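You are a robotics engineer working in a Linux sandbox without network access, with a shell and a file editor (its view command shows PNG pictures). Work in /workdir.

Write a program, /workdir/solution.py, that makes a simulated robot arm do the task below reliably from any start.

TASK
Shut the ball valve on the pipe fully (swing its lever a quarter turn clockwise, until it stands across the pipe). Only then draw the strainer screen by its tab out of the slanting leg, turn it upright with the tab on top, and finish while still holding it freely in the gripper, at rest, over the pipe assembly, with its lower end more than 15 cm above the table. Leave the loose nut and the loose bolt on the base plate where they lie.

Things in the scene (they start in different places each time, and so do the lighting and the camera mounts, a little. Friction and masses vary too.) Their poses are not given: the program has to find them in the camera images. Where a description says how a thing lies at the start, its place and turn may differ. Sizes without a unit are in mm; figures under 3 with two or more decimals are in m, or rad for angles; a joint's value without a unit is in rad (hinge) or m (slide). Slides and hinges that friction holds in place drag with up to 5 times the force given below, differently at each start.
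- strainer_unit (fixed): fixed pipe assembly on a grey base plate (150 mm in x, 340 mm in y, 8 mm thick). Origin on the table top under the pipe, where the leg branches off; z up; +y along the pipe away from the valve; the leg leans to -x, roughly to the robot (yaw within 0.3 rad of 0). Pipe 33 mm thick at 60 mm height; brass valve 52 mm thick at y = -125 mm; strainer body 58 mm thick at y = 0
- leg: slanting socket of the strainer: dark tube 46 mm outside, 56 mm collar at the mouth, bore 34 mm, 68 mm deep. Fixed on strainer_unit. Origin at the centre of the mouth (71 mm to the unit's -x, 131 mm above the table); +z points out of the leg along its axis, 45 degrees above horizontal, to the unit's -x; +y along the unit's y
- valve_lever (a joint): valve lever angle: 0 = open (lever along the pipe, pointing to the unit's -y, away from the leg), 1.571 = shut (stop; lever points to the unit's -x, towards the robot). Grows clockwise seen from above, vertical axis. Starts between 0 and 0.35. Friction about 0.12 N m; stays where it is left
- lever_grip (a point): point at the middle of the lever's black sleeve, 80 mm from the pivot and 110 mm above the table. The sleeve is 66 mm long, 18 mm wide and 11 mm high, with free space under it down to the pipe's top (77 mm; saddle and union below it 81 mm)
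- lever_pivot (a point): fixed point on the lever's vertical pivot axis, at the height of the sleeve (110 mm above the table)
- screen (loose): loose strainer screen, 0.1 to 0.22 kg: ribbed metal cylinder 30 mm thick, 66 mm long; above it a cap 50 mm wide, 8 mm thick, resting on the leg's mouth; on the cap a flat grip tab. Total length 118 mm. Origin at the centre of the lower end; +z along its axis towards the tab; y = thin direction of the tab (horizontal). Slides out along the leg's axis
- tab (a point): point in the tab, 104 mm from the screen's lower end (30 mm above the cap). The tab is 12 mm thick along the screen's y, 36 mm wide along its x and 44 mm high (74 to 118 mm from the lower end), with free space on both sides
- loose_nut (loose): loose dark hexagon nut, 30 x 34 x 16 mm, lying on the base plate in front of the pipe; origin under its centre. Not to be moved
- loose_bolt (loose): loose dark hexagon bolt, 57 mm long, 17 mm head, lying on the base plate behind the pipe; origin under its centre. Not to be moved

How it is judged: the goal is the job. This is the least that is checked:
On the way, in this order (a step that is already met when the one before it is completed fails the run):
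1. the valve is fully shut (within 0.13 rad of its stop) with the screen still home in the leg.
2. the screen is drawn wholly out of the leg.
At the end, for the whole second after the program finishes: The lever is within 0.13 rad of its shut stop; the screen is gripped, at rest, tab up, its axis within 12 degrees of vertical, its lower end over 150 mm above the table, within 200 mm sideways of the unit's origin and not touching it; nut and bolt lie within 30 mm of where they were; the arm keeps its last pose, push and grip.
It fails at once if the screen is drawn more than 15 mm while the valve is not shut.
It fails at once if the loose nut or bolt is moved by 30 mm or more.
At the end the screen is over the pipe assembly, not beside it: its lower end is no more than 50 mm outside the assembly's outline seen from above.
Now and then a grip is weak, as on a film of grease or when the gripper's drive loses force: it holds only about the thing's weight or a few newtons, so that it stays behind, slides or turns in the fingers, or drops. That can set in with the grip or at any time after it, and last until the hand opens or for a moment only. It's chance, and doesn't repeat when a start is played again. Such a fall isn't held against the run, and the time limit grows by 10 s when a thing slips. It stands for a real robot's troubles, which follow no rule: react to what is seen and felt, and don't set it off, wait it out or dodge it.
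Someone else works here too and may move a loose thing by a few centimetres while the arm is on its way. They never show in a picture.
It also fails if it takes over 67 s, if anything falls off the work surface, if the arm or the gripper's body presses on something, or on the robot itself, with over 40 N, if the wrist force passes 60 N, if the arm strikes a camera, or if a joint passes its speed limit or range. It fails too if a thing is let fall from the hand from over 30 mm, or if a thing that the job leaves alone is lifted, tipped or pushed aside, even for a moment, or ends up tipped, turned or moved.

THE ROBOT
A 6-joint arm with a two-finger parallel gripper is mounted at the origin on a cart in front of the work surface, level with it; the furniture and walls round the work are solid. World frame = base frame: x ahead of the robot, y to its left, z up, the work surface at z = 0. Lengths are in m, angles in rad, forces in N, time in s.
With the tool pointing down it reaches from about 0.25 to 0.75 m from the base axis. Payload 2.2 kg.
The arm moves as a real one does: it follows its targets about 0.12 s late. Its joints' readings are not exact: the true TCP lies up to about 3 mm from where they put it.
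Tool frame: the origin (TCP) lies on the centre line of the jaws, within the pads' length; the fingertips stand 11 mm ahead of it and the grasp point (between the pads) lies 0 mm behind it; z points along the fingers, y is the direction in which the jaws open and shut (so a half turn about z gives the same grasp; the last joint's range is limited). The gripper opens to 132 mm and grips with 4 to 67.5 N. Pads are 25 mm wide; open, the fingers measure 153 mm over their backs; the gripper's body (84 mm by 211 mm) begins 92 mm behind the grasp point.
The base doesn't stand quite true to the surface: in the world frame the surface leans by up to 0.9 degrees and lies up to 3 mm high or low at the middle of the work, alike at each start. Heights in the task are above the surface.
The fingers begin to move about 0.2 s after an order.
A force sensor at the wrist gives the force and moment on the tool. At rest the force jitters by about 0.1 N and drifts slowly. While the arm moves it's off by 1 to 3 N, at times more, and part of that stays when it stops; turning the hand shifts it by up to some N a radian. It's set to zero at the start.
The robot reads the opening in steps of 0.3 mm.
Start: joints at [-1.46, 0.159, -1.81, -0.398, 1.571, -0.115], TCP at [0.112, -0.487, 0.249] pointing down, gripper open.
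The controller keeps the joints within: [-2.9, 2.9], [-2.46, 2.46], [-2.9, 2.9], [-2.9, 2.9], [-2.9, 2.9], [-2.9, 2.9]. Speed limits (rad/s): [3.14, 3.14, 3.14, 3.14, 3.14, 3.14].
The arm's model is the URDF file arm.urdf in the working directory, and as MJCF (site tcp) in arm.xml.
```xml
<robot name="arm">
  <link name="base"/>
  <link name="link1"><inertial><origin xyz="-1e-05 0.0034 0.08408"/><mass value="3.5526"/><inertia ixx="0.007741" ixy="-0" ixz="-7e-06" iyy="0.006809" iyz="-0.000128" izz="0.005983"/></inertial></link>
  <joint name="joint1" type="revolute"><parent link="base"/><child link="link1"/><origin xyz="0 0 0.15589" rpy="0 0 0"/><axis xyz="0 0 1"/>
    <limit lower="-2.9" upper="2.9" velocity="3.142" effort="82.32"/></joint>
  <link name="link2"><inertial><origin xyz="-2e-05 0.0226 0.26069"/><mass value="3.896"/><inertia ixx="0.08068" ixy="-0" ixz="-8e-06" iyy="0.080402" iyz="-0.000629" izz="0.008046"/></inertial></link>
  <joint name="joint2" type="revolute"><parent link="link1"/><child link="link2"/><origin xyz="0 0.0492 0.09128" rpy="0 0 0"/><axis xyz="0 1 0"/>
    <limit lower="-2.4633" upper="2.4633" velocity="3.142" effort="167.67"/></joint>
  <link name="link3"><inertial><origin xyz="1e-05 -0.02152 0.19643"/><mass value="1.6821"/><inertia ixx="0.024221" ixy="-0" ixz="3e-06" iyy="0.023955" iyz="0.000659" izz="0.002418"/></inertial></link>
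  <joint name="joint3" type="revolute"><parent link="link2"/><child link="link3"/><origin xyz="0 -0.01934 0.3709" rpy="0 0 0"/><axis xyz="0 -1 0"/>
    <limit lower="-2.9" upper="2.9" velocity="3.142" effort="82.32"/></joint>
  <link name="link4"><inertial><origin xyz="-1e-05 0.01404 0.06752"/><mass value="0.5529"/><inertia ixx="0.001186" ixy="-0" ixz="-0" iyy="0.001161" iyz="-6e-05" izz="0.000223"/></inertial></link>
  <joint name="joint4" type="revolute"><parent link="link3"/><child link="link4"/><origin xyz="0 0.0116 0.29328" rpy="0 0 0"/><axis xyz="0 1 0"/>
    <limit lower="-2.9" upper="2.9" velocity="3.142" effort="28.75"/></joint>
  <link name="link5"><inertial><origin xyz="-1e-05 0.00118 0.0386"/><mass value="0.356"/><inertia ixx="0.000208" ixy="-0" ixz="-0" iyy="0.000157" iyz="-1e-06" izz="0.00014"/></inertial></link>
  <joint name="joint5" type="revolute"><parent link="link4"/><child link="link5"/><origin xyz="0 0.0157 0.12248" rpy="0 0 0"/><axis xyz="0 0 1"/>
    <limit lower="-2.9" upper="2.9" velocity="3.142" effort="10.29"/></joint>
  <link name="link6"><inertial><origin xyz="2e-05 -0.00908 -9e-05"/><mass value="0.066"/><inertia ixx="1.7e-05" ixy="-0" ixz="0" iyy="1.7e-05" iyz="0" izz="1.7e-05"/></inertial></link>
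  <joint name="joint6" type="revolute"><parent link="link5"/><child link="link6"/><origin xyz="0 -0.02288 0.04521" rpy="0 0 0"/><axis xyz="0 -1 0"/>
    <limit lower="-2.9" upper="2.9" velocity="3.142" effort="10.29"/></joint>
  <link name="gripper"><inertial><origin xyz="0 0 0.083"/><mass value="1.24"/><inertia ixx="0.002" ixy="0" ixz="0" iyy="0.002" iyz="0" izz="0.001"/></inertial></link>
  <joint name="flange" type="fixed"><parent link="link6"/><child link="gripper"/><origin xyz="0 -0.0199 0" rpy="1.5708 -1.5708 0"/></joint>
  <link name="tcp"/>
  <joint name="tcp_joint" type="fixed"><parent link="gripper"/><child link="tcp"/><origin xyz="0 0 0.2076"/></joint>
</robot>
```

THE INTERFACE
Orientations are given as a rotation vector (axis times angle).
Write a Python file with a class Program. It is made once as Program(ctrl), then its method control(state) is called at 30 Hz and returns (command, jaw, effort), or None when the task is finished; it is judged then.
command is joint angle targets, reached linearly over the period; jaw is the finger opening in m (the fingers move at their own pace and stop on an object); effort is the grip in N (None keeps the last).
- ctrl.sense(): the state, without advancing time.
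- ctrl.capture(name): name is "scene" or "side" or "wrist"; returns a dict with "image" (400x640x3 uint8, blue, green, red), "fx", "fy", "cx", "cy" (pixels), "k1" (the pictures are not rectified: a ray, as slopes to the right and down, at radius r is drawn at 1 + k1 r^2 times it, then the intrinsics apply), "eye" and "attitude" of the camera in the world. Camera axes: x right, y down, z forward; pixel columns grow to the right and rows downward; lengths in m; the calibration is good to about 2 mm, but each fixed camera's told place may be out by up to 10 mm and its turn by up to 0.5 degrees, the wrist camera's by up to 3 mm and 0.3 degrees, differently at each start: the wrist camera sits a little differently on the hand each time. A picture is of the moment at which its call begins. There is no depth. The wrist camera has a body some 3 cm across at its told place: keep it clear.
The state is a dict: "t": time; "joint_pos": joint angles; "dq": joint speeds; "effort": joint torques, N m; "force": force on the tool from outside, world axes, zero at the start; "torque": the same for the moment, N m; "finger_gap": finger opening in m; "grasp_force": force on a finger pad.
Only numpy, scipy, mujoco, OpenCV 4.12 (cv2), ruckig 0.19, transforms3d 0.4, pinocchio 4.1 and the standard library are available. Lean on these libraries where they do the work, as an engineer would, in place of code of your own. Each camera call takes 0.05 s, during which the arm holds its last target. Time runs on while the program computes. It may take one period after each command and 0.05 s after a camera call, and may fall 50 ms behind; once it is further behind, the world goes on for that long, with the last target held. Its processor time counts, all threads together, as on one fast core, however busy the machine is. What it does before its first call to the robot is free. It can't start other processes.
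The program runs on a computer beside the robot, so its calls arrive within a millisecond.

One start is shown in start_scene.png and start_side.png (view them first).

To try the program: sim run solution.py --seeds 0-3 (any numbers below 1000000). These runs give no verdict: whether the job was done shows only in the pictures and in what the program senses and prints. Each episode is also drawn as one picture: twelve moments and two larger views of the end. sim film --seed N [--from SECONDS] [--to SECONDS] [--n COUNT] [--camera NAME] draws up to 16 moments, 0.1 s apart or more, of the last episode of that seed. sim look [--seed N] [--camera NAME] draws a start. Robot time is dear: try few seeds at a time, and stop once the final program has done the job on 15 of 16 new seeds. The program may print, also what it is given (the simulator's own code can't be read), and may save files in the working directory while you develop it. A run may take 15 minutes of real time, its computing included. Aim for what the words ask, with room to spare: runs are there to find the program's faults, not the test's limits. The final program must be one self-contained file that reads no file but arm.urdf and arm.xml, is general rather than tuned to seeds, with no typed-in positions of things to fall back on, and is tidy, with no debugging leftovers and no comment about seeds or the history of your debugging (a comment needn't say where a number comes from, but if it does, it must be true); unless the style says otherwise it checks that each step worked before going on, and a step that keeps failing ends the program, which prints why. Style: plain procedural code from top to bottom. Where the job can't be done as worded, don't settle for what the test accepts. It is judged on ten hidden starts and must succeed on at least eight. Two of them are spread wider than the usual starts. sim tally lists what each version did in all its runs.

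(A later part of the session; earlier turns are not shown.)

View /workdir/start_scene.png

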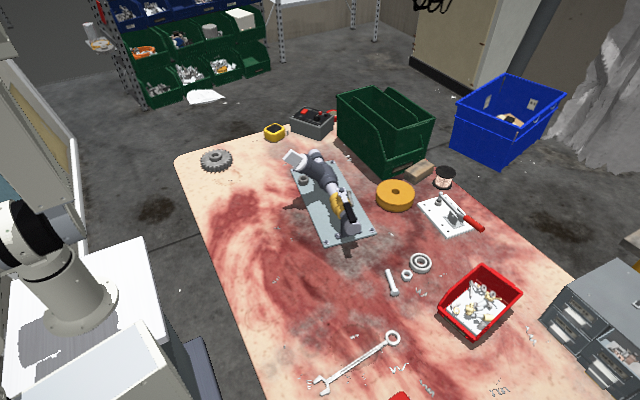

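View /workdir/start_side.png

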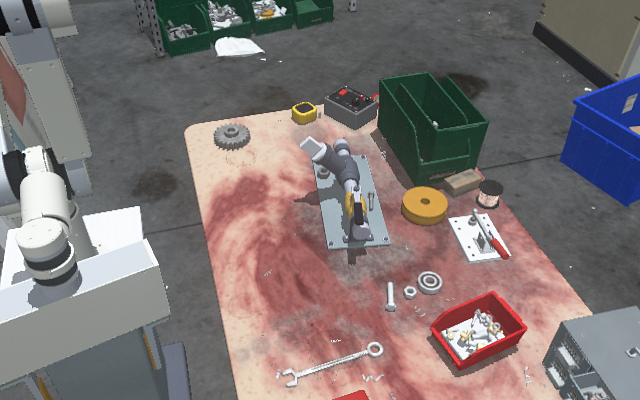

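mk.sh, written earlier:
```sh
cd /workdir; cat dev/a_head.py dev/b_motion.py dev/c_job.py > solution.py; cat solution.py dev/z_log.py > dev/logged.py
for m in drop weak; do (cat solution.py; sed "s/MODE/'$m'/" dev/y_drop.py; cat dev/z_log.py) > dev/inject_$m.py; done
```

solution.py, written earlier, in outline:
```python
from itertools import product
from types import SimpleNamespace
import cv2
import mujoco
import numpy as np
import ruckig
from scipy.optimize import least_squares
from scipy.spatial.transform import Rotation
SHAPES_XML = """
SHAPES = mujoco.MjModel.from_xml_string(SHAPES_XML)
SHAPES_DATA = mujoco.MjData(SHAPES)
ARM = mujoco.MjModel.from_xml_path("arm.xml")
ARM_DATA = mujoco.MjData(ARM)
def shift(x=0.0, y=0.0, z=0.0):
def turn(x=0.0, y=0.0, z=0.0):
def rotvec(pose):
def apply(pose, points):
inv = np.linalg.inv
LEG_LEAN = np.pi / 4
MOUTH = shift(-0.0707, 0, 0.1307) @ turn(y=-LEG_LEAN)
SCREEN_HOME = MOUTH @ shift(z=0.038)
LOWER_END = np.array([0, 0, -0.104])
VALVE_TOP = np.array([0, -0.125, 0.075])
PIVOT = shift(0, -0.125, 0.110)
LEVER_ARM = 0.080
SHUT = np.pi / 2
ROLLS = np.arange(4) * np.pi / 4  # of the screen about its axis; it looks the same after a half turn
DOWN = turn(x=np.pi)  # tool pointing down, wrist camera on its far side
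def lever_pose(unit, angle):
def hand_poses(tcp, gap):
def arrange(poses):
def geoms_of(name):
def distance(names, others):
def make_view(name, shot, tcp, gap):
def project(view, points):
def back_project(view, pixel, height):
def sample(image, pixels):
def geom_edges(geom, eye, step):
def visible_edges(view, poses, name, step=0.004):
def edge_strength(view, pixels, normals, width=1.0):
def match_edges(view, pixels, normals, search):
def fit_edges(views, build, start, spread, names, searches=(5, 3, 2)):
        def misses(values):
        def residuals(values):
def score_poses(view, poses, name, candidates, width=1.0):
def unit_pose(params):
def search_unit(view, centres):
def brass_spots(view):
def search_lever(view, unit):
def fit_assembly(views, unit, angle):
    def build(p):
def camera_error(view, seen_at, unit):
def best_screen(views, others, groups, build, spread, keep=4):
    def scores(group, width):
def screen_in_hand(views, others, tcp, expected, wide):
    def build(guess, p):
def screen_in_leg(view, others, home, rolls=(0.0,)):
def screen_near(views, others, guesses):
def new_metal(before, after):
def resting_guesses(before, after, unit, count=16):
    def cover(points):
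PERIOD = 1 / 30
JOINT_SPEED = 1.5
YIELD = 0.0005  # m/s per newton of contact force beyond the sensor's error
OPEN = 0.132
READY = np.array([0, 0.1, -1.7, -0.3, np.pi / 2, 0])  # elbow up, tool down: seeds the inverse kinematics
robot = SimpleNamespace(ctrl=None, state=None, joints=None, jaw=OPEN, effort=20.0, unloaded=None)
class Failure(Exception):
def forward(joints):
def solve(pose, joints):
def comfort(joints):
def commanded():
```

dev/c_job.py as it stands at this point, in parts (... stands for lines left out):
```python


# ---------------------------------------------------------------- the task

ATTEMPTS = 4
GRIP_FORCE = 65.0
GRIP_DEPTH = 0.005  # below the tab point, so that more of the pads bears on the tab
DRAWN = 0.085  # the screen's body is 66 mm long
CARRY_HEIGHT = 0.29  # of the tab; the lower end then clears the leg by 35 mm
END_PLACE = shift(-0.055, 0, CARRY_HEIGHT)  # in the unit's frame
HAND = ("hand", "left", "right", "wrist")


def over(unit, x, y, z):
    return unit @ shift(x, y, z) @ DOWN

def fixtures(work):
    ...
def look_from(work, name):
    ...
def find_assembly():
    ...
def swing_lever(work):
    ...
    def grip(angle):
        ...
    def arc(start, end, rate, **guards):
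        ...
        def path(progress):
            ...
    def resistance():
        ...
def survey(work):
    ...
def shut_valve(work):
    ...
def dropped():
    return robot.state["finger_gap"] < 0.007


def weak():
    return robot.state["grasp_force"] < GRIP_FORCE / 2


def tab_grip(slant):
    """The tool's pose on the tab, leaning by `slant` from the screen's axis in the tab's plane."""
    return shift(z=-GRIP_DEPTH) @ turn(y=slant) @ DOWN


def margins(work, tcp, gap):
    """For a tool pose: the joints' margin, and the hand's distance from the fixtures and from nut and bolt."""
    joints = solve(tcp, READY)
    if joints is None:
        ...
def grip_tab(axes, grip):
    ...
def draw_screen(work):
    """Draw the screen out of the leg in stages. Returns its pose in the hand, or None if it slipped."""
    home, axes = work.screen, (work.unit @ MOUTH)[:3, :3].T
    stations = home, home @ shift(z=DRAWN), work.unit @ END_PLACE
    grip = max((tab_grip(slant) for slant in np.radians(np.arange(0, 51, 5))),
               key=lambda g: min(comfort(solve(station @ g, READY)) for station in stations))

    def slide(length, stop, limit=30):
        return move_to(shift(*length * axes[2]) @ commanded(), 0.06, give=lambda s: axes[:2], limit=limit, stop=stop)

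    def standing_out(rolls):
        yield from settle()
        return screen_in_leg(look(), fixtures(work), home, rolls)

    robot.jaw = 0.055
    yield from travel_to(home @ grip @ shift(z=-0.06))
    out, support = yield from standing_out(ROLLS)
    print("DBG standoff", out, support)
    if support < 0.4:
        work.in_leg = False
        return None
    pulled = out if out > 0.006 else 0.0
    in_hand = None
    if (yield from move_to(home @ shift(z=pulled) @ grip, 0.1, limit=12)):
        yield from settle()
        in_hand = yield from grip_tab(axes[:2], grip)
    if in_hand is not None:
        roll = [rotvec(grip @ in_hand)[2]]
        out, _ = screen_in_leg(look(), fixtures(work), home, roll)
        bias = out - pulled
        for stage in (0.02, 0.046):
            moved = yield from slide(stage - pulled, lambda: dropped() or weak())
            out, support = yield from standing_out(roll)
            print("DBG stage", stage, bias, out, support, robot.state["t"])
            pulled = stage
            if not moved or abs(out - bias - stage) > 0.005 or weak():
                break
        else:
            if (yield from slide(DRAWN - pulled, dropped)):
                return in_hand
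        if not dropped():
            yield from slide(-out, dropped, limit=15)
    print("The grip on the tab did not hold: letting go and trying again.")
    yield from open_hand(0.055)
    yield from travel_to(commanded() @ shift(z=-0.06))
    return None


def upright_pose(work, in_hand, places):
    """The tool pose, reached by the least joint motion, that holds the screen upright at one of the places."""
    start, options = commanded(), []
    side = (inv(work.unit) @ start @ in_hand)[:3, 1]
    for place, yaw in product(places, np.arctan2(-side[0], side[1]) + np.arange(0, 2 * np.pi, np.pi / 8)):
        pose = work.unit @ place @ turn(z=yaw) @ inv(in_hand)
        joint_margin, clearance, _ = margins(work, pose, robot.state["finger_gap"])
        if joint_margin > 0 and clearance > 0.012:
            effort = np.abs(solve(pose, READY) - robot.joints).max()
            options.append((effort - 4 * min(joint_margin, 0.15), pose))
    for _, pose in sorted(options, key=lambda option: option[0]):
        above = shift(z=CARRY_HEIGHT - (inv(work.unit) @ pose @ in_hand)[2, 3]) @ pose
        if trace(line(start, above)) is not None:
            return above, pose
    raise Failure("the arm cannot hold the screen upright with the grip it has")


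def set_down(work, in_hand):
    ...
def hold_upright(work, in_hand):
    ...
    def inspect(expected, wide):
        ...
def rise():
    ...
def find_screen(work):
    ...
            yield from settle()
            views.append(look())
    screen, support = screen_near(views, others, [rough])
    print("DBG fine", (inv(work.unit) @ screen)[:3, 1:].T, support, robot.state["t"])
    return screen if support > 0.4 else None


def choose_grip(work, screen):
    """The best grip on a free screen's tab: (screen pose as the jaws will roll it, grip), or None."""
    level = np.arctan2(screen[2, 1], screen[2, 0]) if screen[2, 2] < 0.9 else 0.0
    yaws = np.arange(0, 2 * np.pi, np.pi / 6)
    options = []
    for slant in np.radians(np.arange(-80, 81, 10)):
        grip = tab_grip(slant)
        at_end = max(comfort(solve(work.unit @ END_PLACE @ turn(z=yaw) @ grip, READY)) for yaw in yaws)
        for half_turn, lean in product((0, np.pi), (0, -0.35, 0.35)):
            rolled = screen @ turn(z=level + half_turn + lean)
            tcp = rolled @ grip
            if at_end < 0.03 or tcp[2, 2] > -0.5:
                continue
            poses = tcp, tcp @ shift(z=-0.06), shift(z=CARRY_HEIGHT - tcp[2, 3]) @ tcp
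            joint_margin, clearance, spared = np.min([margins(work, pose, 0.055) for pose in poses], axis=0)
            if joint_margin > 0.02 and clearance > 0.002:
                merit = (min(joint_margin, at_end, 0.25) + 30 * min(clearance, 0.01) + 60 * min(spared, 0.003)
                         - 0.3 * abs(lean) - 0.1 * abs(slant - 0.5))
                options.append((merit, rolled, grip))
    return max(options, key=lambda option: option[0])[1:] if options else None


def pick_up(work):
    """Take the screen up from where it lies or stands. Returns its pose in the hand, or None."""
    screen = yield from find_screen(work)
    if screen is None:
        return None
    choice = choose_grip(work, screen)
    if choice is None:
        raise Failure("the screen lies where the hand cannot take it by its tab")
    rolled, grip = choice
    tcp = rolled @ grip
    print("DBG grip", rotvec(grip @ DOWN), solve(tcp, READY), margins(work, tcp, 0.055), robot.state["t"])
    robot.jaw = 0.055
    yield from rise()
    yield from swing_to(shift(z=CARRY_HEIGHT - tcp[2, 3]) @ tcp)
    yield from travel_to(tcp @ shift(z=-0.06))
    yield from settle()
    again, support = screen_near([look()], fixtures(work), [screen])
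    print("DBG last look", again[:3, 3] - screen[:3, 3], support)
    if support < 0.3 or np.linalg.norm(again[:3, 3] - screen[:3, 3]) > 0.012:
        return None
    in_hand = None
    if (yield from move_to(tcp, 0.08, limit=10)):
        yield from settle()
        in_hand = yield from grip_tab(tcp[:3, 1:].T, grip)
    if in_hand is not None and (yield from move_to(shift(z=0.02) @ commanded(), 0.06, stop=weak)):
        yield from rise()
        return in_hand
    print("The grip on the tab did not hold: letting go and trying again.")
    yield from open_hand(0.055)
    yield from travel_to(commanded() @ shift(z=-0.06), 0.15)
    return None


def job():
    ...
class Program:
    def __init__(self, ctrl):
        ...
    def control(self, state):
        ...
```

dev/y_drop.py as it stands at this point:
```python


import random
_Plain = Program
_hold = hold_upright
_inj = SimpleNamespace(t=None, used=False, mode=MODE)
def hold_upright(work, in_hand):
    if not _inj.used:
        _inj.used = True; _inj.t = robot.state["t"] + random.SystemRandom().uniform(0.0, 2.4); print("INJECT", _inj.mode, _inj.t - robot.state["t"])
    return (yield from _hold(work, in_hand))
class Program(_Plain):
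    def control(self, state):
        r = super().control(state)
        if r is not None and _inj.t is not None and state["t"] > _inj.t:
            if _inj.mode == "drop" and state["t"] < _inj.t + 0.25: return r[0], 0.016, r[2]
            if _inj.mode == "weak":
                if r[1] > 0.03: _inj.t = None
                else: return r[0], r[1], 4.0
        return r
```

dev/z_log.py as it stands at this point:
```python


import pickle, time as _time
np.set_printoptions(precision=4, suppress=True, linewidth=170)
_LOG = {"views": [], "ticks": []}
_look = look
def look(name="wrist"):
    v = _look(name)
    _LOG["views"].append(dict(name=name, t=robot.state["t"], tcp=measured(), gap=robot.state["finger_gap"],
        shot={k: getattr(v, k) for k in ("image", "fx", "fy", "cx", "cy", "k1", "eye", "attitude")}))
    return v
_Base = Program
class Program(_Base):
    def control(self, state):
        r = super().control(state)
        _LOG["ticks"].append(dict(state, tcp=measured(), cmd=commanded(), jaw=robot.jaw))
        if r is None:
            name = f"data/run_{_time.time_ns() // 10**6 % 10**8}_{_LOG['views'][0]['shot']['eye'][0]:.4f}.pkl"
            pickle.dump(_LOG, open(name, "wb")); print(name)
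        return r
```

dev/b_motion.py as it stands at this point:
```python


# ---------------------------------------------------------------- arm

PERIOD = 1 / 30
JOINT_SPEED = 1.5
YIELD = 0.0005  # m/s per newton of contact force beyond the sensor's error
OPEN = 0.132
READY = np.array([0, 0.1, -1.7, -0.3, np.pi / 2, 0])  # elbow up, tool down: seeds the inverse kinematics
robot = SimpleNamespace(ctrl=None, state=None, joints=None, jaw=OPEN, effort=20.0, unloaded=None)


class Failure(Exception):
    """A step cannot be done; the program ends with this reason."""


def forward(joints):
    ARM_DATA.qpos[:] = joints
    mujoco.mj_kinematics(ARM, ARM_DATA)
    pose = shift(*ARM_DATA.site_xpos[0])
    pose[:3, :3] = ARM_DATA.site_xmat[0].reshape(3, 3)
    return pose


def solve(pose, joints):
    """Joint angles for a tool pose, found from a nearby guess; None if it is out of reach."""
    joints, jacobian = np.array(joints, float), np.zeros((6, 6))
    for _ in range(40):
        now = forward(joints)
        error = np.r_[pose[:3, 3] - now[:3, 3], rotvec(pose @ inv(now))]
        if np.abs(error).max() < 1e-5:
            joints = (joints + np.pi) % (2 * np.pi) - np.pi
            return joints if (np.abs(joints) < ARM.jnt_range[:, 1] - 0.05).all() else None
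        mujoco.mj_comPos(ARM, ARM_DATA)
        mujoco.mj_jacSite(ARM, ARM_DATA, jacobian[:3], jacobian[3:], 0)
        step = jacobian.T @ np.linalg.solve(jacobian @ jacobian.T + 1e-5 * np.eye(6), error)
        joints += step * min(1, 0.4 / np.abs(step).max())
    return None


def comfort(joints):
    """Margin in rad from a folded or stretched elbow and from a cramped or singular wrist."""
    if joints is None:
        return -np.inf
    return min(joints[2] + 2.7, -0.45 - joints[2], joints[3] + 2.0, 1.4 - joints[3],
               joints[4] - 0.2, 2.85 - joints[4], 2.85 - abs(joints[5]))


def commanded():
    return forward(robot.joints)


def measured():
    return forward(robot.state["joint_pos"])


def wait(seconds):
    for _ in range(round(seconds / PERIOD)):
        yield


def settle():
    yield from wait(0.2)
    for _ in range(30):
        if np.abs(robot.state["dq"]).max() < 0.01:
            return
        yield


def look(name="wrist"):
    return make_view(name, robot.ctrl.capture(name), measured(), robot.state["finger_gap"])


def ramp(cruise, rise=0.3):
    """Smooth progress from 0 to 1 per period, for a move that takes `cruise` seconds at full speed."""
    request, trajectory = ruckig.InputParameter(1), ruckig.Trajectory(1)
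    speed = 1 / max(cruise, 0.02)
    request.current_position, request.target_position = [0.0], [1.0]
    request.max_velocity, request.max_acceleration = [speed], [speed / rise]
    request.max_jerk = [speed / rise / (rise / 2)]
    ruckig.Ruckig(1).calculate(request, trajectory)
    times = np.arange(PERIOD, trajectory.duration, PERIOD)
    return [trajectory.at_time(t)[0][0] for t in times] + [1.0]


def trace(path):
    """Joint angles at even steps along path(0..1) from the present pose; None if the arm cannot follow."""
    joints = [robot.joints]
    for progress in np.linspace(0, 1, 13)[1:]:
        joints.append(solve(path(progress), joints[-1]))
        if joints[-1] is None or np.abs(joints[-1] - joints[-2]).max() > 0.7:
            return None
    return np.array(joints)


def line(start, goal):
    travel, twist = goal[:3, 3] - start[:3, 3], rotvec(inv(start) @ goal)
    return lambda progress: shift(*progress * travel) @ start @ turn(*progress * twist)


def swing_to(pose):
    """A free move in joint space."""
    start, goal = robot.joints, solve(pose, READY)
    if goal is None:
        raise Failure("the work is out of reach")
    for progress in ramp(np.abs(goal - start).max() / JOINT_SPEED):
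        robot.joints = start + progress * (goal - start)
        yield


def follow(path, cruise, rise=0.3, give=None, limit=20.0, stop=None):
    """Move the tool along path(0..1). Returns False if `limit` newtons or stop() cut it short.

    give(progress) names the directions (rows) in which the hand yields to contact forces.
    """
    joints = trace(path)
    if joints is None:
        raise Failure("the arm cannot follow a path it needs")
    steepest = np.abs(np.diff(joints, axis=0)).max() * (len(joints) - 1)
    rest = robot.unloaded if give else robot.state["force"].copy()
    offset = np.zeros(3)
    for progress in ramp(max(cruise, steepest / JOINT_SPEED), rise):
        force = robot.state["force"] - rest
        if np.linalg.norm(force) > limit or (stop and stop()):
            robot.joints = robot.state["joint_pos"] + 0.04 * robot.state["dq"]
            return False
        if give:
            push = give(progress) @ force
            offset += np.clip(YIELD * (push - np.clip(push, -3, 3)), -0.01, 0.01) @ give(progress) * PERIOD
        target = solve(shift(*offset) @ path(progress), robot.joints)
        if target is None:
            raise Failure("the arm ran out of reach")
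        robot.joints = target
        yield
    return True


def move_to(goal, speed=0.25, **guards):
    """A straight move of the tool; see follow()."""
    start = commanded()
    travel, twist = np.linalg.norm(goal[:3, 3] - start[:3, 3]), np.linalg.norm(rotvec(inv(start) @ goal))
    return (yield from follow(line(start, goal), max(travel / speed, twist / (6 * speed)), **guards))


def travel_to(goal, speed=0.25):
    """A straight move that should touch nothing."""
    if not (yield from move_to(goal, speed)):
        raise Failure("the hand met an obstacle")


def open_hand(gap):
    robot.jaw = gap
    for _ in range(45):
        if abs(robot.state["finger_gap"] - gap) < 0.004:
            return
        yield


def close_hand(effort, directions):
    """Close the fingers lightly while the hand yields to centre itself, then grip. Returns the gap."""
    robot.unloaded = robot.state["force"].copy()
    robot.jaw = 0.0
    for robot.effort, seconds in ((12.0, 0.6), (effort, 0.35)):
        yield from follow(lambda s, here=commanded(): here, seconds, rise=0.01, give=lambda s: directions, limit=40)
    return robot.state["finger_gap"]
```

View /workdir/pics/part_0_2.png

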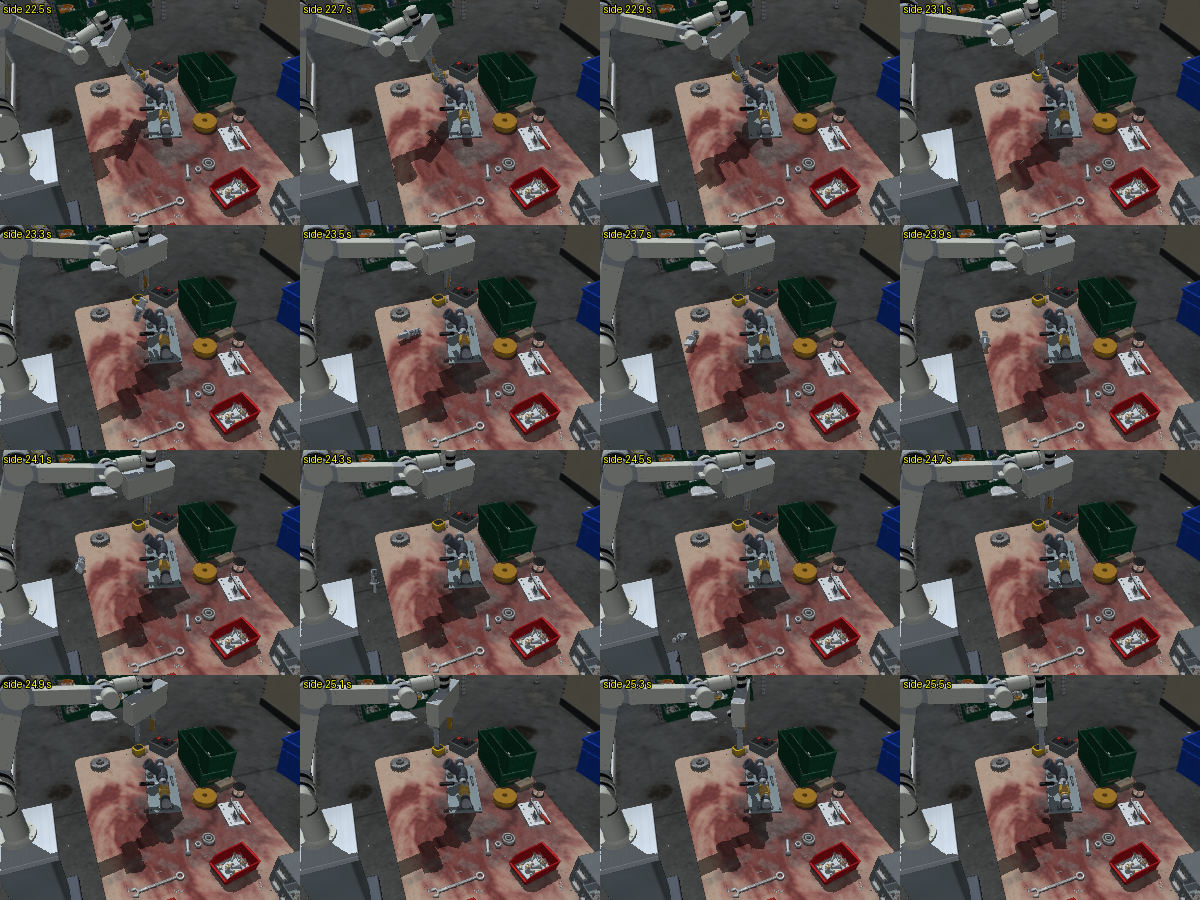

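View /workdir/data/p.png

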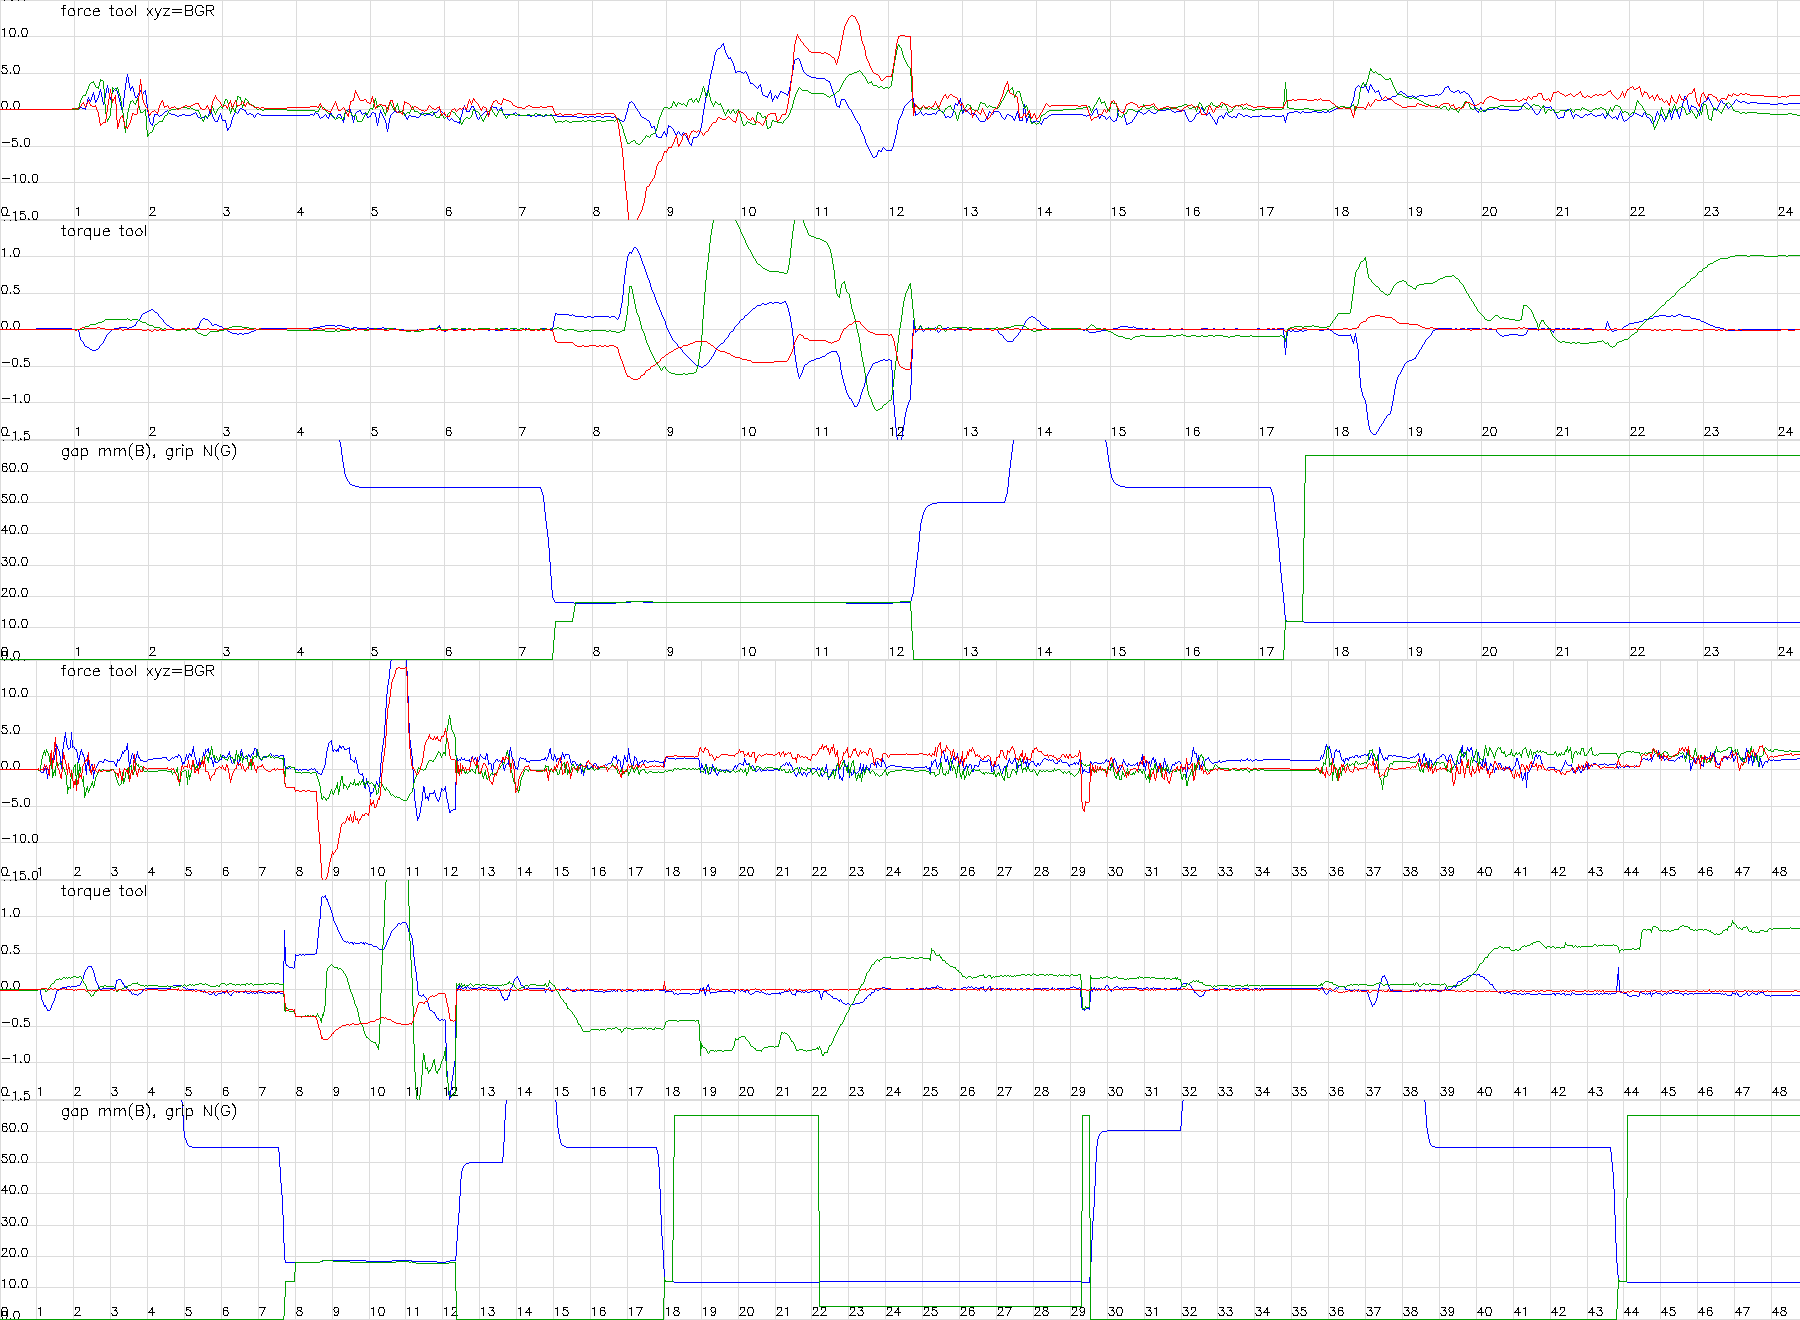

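```bash
cd /workdir; python3 - <<'E'
s=open('dev/c_job.py').read()
s=s.replace("END_PLACE = shift(-0.055, 0, CARRY_HEIGHT)  # in the unit's frame","END_PLACE = shift(-0.055, -0.065, CARRY_HEIGHT)  # over the flat plate, between leg and lever")
s=s.replace("effort = np.abs(solve(pose, READY) - robot.joints).max()","effort = np.linalg.norm(solve(pose, READY) - robot.joints)")
s=s.replace("""        bias = out - pulled
""","""        bias = out - axes[2] @ measured()[:3, 3]
""").replace("""            pulled = stage
            if not moved or abs(out - bias - stage) > 0.005 or weak():""","""            pulled, slip = stage, bias + axes[2] @ measured()[:3, 3] - out
            print("DBG stage", stage, slip, support, robot.state["t"])
            if not moved or abs(slip) > 0.005 or weak():""").replace("""            print("DBG stage", stage, bias, out, support, robot.state["t"])\n""","")
open('dev/c_job.py','w').write(s)
s=open('dev/y_drop.py').read()
s=s.replace("used=False,","used=False, n=0,").replace('''state["t"] < _inj.t + 0.25: return''','''_inj.n < 9: _inj.n += 1; return''').replace("uniform(0.0, 2.4)","uniform(0.0, 2.2)")
open('dev/y_drop.py','w').write(s)
s=open('dev/z_log.py').read()
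s=s.replace("        if r is None:","        if state['t'] > 63 and CUT: r = None\n        if r is None:").replace("_look = look","_look = look\nCUT = '_inj' in globals()")
open('dev/z_log.py','w').write(s)
E
sh dev/mk.sh; mv data/run_* data/old; sim run dev/inject_drop.py --seeds 10-13 | grep -v -e stage -e standoff
```

```text
seed 10: ran (43.85 s, 3.05 s of it while the program computed)
  peaks (forces smoothed over 0.04 s; joint_speed as a share of its limit): {'wrist_N': 25.01, 'joint_speed': 0.48}
  printed:
    DBG [ 0.5779  0.1534 -0.0044] [ 0.003   0.0102 -0.2065] 0.055240971707969176 [0.75, 0.61, 0.59] 4.0667
    Valve shut: lever seen at 1.577 rad.
    INJECT drop 1.1654086881026977
    The screen fell out of the hand.
    DBG rough 0.023461825944838338 0.14814814814814814 [[-0.8871 -0.4401  0.1392]
     [-0.2582 -0.0127  0.0308]] 0.7036247334754797 27.5083
    DBG fine [[ 0.2238 -0.1307  0.9658]
     [-0.8835 -0.4456  0.1444]
     [-0.2589 -0.0132  0.0303]] 0.7037974683544304 30.9583
    DBG grip [-0.      1.3963  0.    ] [ 0.603   0.5266 -2.453  -1.3191  1.2363  0.2989] (np.float64(0.24701492115221413), 0.006076859335857023, 0.02) 30.9583
    DBG last look [ 0.0009 -0.001  -0.0035] 0.7049180327868853
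    DBG in hand [ 0.0011  0.0011 -0.0014] [0.011 0.    0.   ] 0.611764705882353 42.4167
    DBG creep [-0.     -0.0007  0.0002] [ 0.0079 -0.     -0.    ] 0.64453125 tilt 0.014788237020052808 h 0.18481925294176738 [-0.0011 -0.0004 -0.0038]
    Done: screen held 0.8 degrees from upright, its lower end 185 mm above the table.
    data/run_21166893_0.2773.pkl
seed 11: ran (45.19 s, 3.23 s of it while the program computed)
  peaks (forces smoothed over 0.04 s; joint_speed as a share of its limit): {'wrist_N': 23.94, 'joint_speed': 0.48}
  printed:
    DBG [ 0.585   0.2071 -0.0041] [-0.0064  0.009  -0.2798] 0.2411578763852287 [0.72, 0.57, 0.72] 3.9833
    Valve shut: lever seen at 1.584 rad.
    INJECT drop 2.1555291409632034
    DBG in hand [-0.0021 -0.0004 -0.0048] [ 0.    -0.011 -0.   ] 0.7061224489795919 24.7167
    DBG creep [ 0.0011 -0.0002  0.0015] [ 0.      0.0045 -0.    ] 0.6557377049180327 tilt 0.013867494897381642 h 0.18309988140384778 [ 0.001   0.0007 -0.0017]
    The grip is weak or has slid to the tab's edge: setting the screen down to grip it afresh.
    DBG rough -0.00588495708580955 0.21 [[ 0.183   0.2386  0.9537]
     [-0.0371 -0.041   0.1106]] 0.8138424821002387 29.7167
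    DBG fine [[-0.9695 -0.1257  0.2106]
     [ 0.1765  0.2389  0.9549]
     [-0.0366 -0.0408  0.1131]] 0.7337278106508875 33.1583
    DBG grip [-0.      0.5236  0.    ] [ 0.0671  0.5708 -1.7332 -0.5842  1.9125  1.7981] (np.float64(0.9375073140327683), 0.003801744537740241, 0.02) 33.1583
    DBG last look [ 0.0004  0.0064 -0.0041] 0.7959183673469388
    DBG in hand [-0.0059 -0.0007 -0.0046] [-0.      0.0423  0.    ] 0.6612903225806451 43.7583
    DBG creep [ 0.0009 -0.0002  0.0011] [-0.      0.0029  0.    ] 0.6788617886178862 tilt 0.04399887069854397 h 0.18253125438971032 [ 0.0051  0.0009 -0.0012]
    Done: screen held 2.5 degrees from upright, its lower end 183 mm above the table.
    data/run_21173196_0.2697.pkl
seed 12: ran (32.26 s, 2.64 s of it while the program computed)
  peaks (forces smoothed over 0.04 s; joint_speed as a share of its limit): {'wrist_N': 17.88, 'joint_speed': 0.48}
  printed:
    DBG [ 0.5619  0.1116 -0.0014] [ 0.0036  0.0101 -0.1915] 0.16830863890861145 [0.76, 0.63, 0.67] 3.8917
    Valve shut: lever seen at 1.576 rad.
    INJECT drop 1.0260310305520406
    The screen fell out of the hand.
    DBG rough 0.006352848299993136 0.2727272727272727 [[ 0.2689 -0.9518  0.1479]
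     [-0.1528 -0.0721  0.0294]] 0.8859060402684564 27.1667
    DBG fine [[ 0.9497  0.2501 -0.1885]
     [ 0.2782 -0.9501  0.141 ]
     [-0.1519 -0.0717  0.0306]] 0.8919597989949749 30.575
    Stopped: the screen lies where the hand cannot take it by its tab
    data/run_21155092_0.2846.pkl
seed 13: ran (32.53 s, 2.85 s of it while the program computed)
  peaks (forces smoothed over 0.04 s; joint_speed as a share of its limit): {'wrist_N': 18.14, 'joint_speed': 0.48}
  printed:
    DBG [ 0.62    0.098  -0.0024] [-0.0008  0.0064 -0.1416] 0.1860279502466356 [0.72, 0.54, 0.66] 4.0083
    Valve shut: lever seen at 1.575 rad.
    INJECT drop 0.8040363515595033
    The screen fell out of the hand.
    DBG rough 0.05083805845568512 0.17985611510791366 [[ 0.7896  0.5996  0.1307]
     [-0.1065 -0.0018  0.0306]] 0.8363228699551569 27.5333
    DBG fine [[ 0.025  -0.2488  0.9682]
     [ 0.7871  0.602   0.1344]
     [-0.1057 -0.0009  0.0315]] 0.8657894736842106 30.875
    Stopped: the screen lies where the hand cannot take it by its tab
    data/run_21158089_0.2901.pkl
seed 10 drawn, picture: /workdir/pics/film_22_10.png
seed 11 drawn, picture: /workdir/pics/film_22_11.png
seed 12 drawn, picture: /workdir/pics/film_22_12.png
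seed 13 drawn, picture: /workdir/pics/film_22_13.png
4 run
```

```bash
cd /workdir; python3 - <<'E'
import pickle,glob,cv2,numpy as np
I=[]
for k in ('21166893','21173196','21155092','21158089'):
    V=[v for v in pickle.load(open(glob.glob(f'data/run_{k}*')[0],'rb'))['views'] if v['name']=='wrist' and 27<v['t']<33.2]
    I.append(V[-1]['shot']['image'][:320])
cv2.imwrite('data/v.png',cv2.resize(np.vstack([np.hstack(I[:2]),np.hstack(I[2:])]),None,fx=1.4,fy=1.4))
E
```

View /workdir/data/v.png

View /workdir/pics/film_22_10.png

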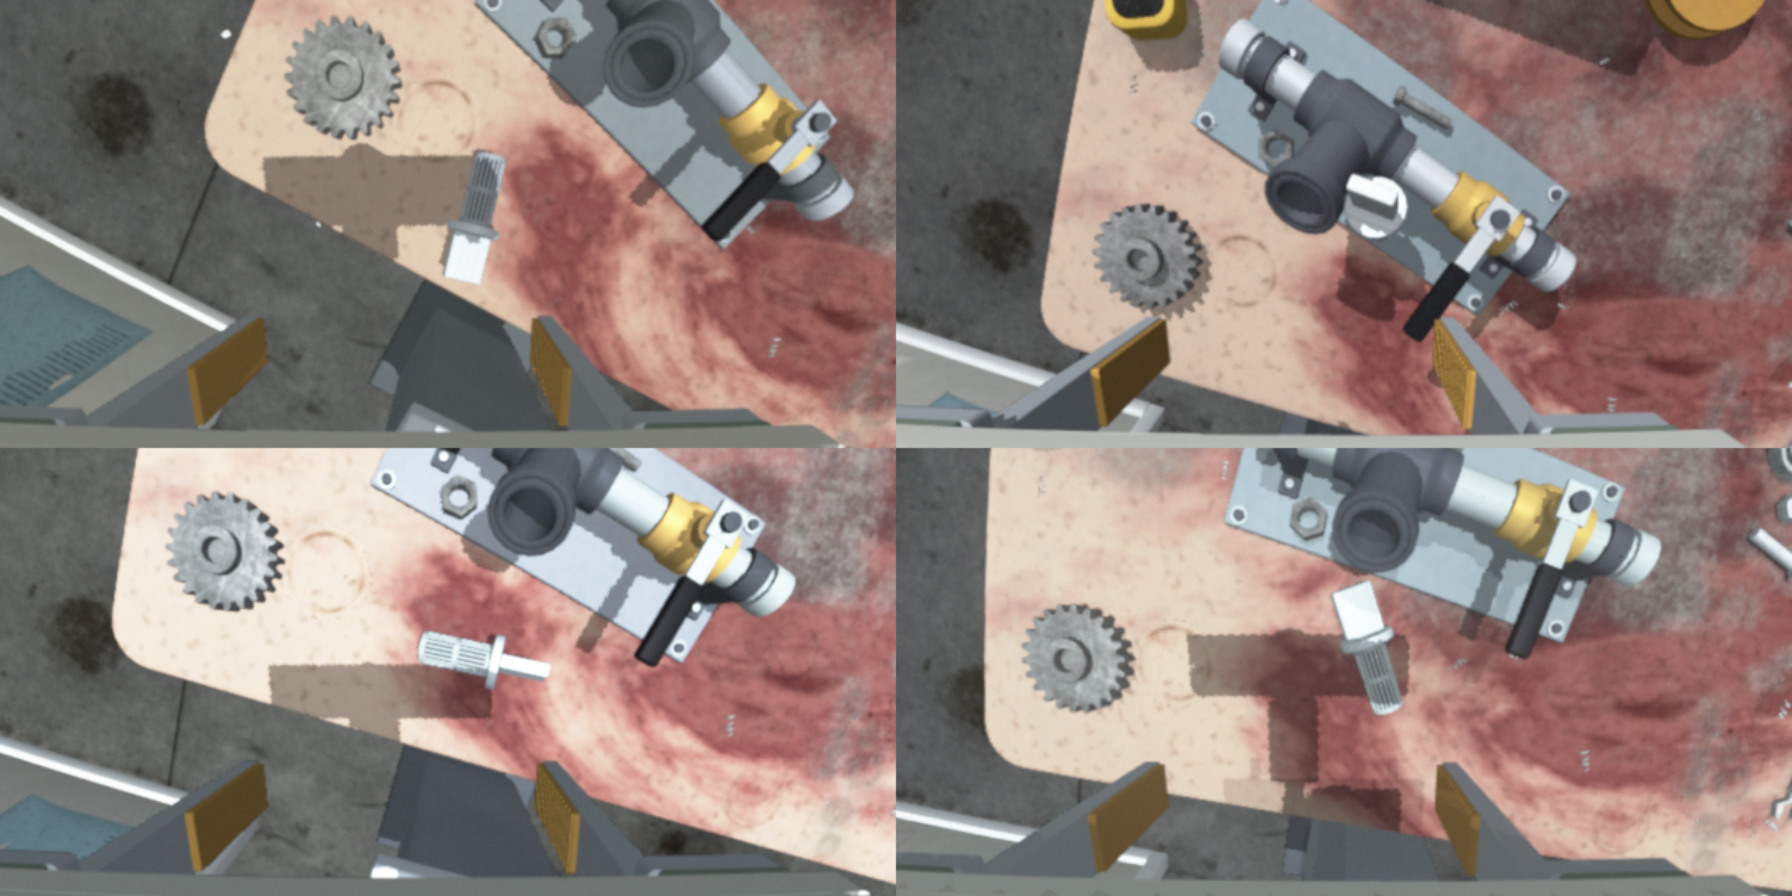

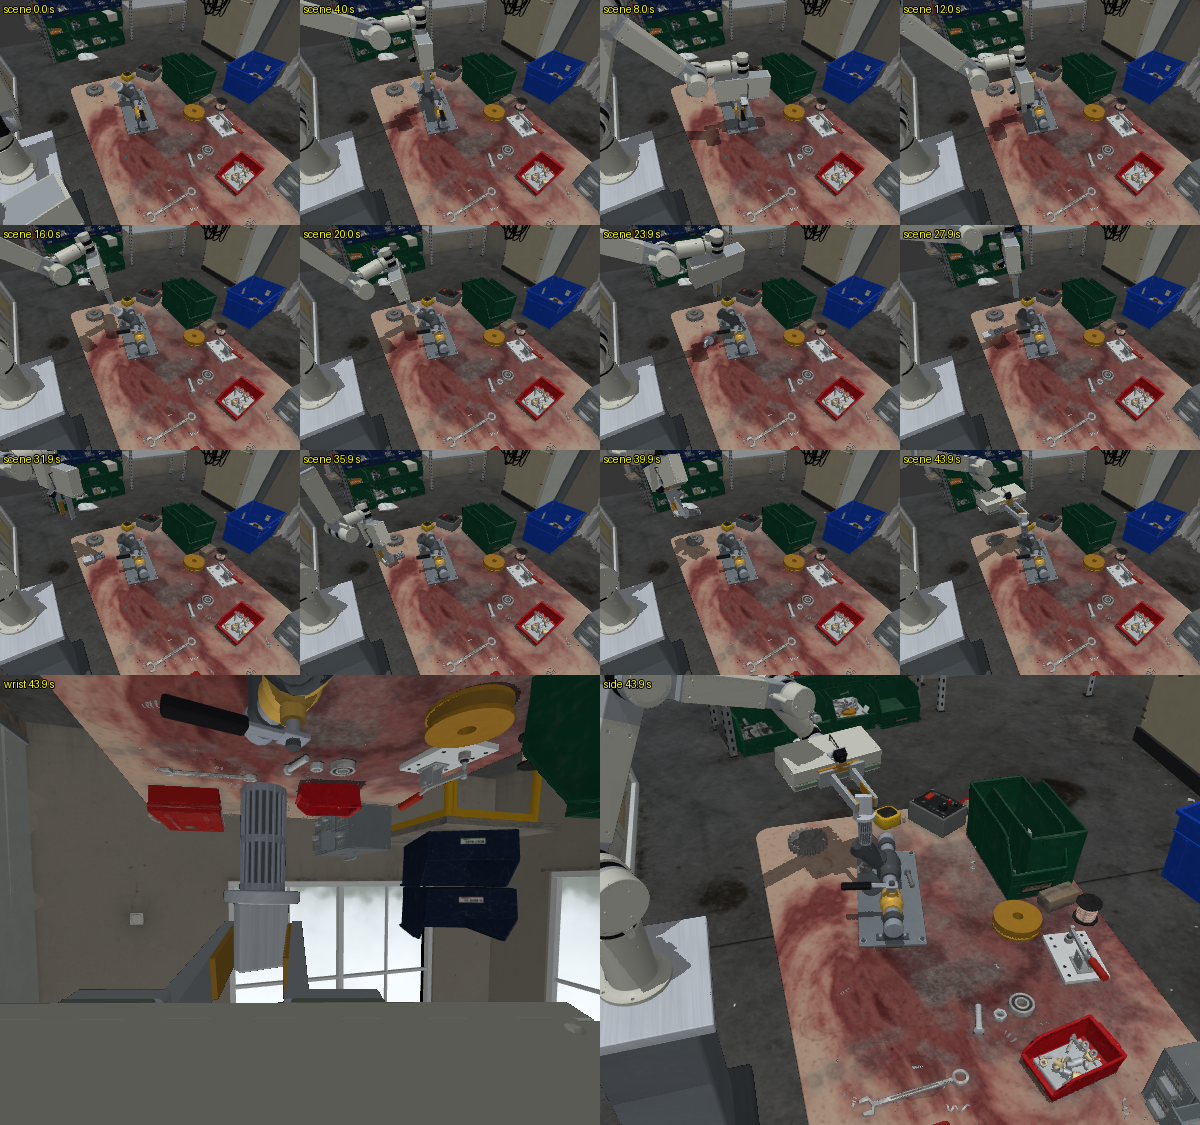

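```bash
cd /workdir; python3 - <<'E'
s=open('dev/c_job.py').read()
a=s.index("def choose_grip"); b=s.index("def pick_up")
s=s[:a]+'''def choose_grip(work, screen):
    """The best grip on a free screen, by its tab or else by its body.

    Returns the tool's pose and the screen's pose in the hand, or None if there is no room for either.
    """
    level = np.arctan2(screen[2, 1], screen[2, 0]) if screen[2, 2] < 0.9 else 0.0
    ends = [work.unit @ END_PLACE @ turn(z=yaw) for yaw in np.arange(0, 2 * np.pi, np.pi / 8)]
    for depth, slants in ((TAB_DEPTH, (0, 15, 30, 45, 60, 70, 80, 90)), (BODY_DEPTH, (70, 80, 90))):
        options = []
        for slant in np.radians(sorted({*slants, *np.negative(slants)})):
            grip = grip_pose(slant, depth)
            tools = [(lean, screen @ turn(z=level + half_turn + lean) @ grip)
                     for half_turn, lean in product((0, np.pi), (0, -0.2, 0.2, -0.4, 0.4))]
            at_end = max(comfort(solve(end @ grip)) for end in ends)
            for lean, tcp in tools:
                if at_end < 0.03 or tcp[2, 2] > -0.5:
                    continue
                poses = tcp, tcp @ shift(z=-0.06), lifted(tcp)
                joint_margin, clearance, spared = np.min([margins(work, pose, PICK_GAP) for pose in poses], axis=0)
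                if joint_margin > 0.02 and clearance > 0.002:
                    merit = (min(joint_margin, at_end, 0.25) + 30 * min(clearance, 0.01) + 60 * min(spared, 0.003)
                             - 0.3 * abs(lean) - 0.1 * abs(slant - 0.5))
                    options.append((merit, tcp, inv(grip) if depth == TAB_DEPTH else inv(tcp) @ screen))
        if options:
            return max(options, key=lambda option: option[0])[1:]
    return None


'''+s[b:]
s=s.replace("GRIP_DEPTH = 0.005  # below the tab point, so that more of the pads bears on the tab\n","TAB_DEPTH = 0.005  # the tab is gripped this far below the tab point, so more of the pads bears on it\nBODY_DEPTH = 0.068\nPICK_GAP = 0.055\n")
s=s.replace('''def tab_grip(slant):
    """The tool's pose on the tab, leaning by `slant` from the screen's axis in the tab's plane."""
    return shift(z=-GRIP_DEPTH) @ turn(y=slant) @ DOWN
''','''def grip_pose(slant, depth=TAB_DEPTH):
    """The tool's pose on the screen, leaning by `slant` from its axis in the tab's plane."""
    return shift(z=-depth) @ turn(y=slant) @ DOWN


def lifted(tcp):
    return shift(z=max(0, CARRY_HEIGHT - tcp[2, 3])) @ tcp
''').replace("tab_grip(slant)","grip_pose(slant)").replace(", READY)",")")
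open('dev/c_job.py','w').write(s)
s=open('dev/b_motion.py').read()
s=s.replace('''def solve(pose, joints):
    """Joint angles for a tool pose, found from a nearby guess; None if it is out of reach."""
    joints, jacobian = np.array(joints, float), np.zeros((6, 6))
''','''def first_guess(pose):
    """Rough joint angles for a tool pose, with the elbow up and the wrist as it is at the start."""
    wrist = pose[:3, 3] - 0.25 * pose[:3, 2]
    heading = np.arctan2(wrist[1], wrist[0]) - 0.057 / max(np.hypot(*wrist[:2]), 0.1)
    tool = (turn(z=-heading) @ pose)[:3, :3]
    lean = np.arctan2(tool[0, 2], -tool[2, 2])
    return [heading, 0.3, -1.7, np.pi / 2 - 2.0 - lean, np.arccos(np.clip(-tool[1, 2], -1, 1)),
            np.arctan2(-tool[1, 0], -tool[1, 1])]


def solve(pose, guess=None):
    """Joint angles for a tool pose, found from a nearby guess; None if it is out of reach."""
    joints, jacobian = np.array(first_guess(pose) if guess is None else guess), np.zeros((6, 6))
''').replace("solve(pose, READY)","solve(pose)").replace("for _ in range(40)","for _ in range(20)")
s="".join(l for l in s.splitlines(True) if not l.startswith("READY"))
open('dev/b_motion.py','w').write(s)
E
sh dev/mk.sh; cat > dev/t4.py <<'E'
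import sys,time; sys.path[:0]=['dev','.']
import solution as S, numpy as np
from types import SimpleNamespace as N
np.set_printoptions(precision=3,suppress=True,linewidth=150)
rng=np.random.default_rng(0); bad=0;n=0
for i in range(600):
    q=rng.uniform([-.7,-.3,-2.6,-1.9,.25,-2.8],[.7,1,-.5,1.3,2.8,2.8]); T=S.forward(q)
    if T[2,2]>0.1 or T[2,3]<0 or T[0,3]<.25: continue
    n+=1; r=S.solve(T)
    if r is None or abs(r-q).max()>.01: bad+=1; print(q,np.array(S.first_guess(T)),r)
print(bad,n)
def lying(U,x,y,h): return U@S.shift(x,y,.0305)@S.turn(z=h)@S.turn(y=np.radians(81.5))
def t(U,x,y,h):
    t0=time.process_time(); r=S.choose_grip(N(unit=U,angle=1.57),lying(U,x,y,h)); return (None if r is None else round(S.inv(r[1])[2,3],3)),round(time.process_time()-t0,2)
print(t(S.shift(.562,.11)@S.turn(z=-.19),-.152,-.072,np.arctan2(-.95,.278)), t(S.shift(.62,.098)@S.turn(z=-.14),-.1057,0,np.arctan2(.602,.787)))
res=[]
while len(res)<100:
    U=S.shift(rng.uniform(.52,.68),rng.uniform(-.08,.2))@S.turn(z=rng.uniform(-.3,.3)); x,y,h=rng.uniform(-.26,-.09),rng.uniform(-.15,.1),rng.uniform(-3.14,3.14)
    sc=lying(U,x,y,h); S.arrange(dict(unit=U,screen=sc))
    if S.distance(['unit'],['screen'])<0 or sc[0,3]<.28: continue
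    r=t(U,x,y,h); res.append(r[0])
    if r[0] is None: print(U[:2,3],np.array([x,y,h]),r)
import collections; print(collections.Counter(res))
E
OMP_NUM_THREADS=1 python3 dev/t4.py
```

```text
0 383
(np.float64(-0.005), 0.24) (None, 0.36)
[0.63  0.153] [-0.137 -0.022  1.549] (None, 0.39)
[0.589 0.001] [-0.097 -0.006  0.702] (None, 0.36)
Counter({np.float64(-0.005): 89, np.float64(-0.068): 9, None: 2})
```

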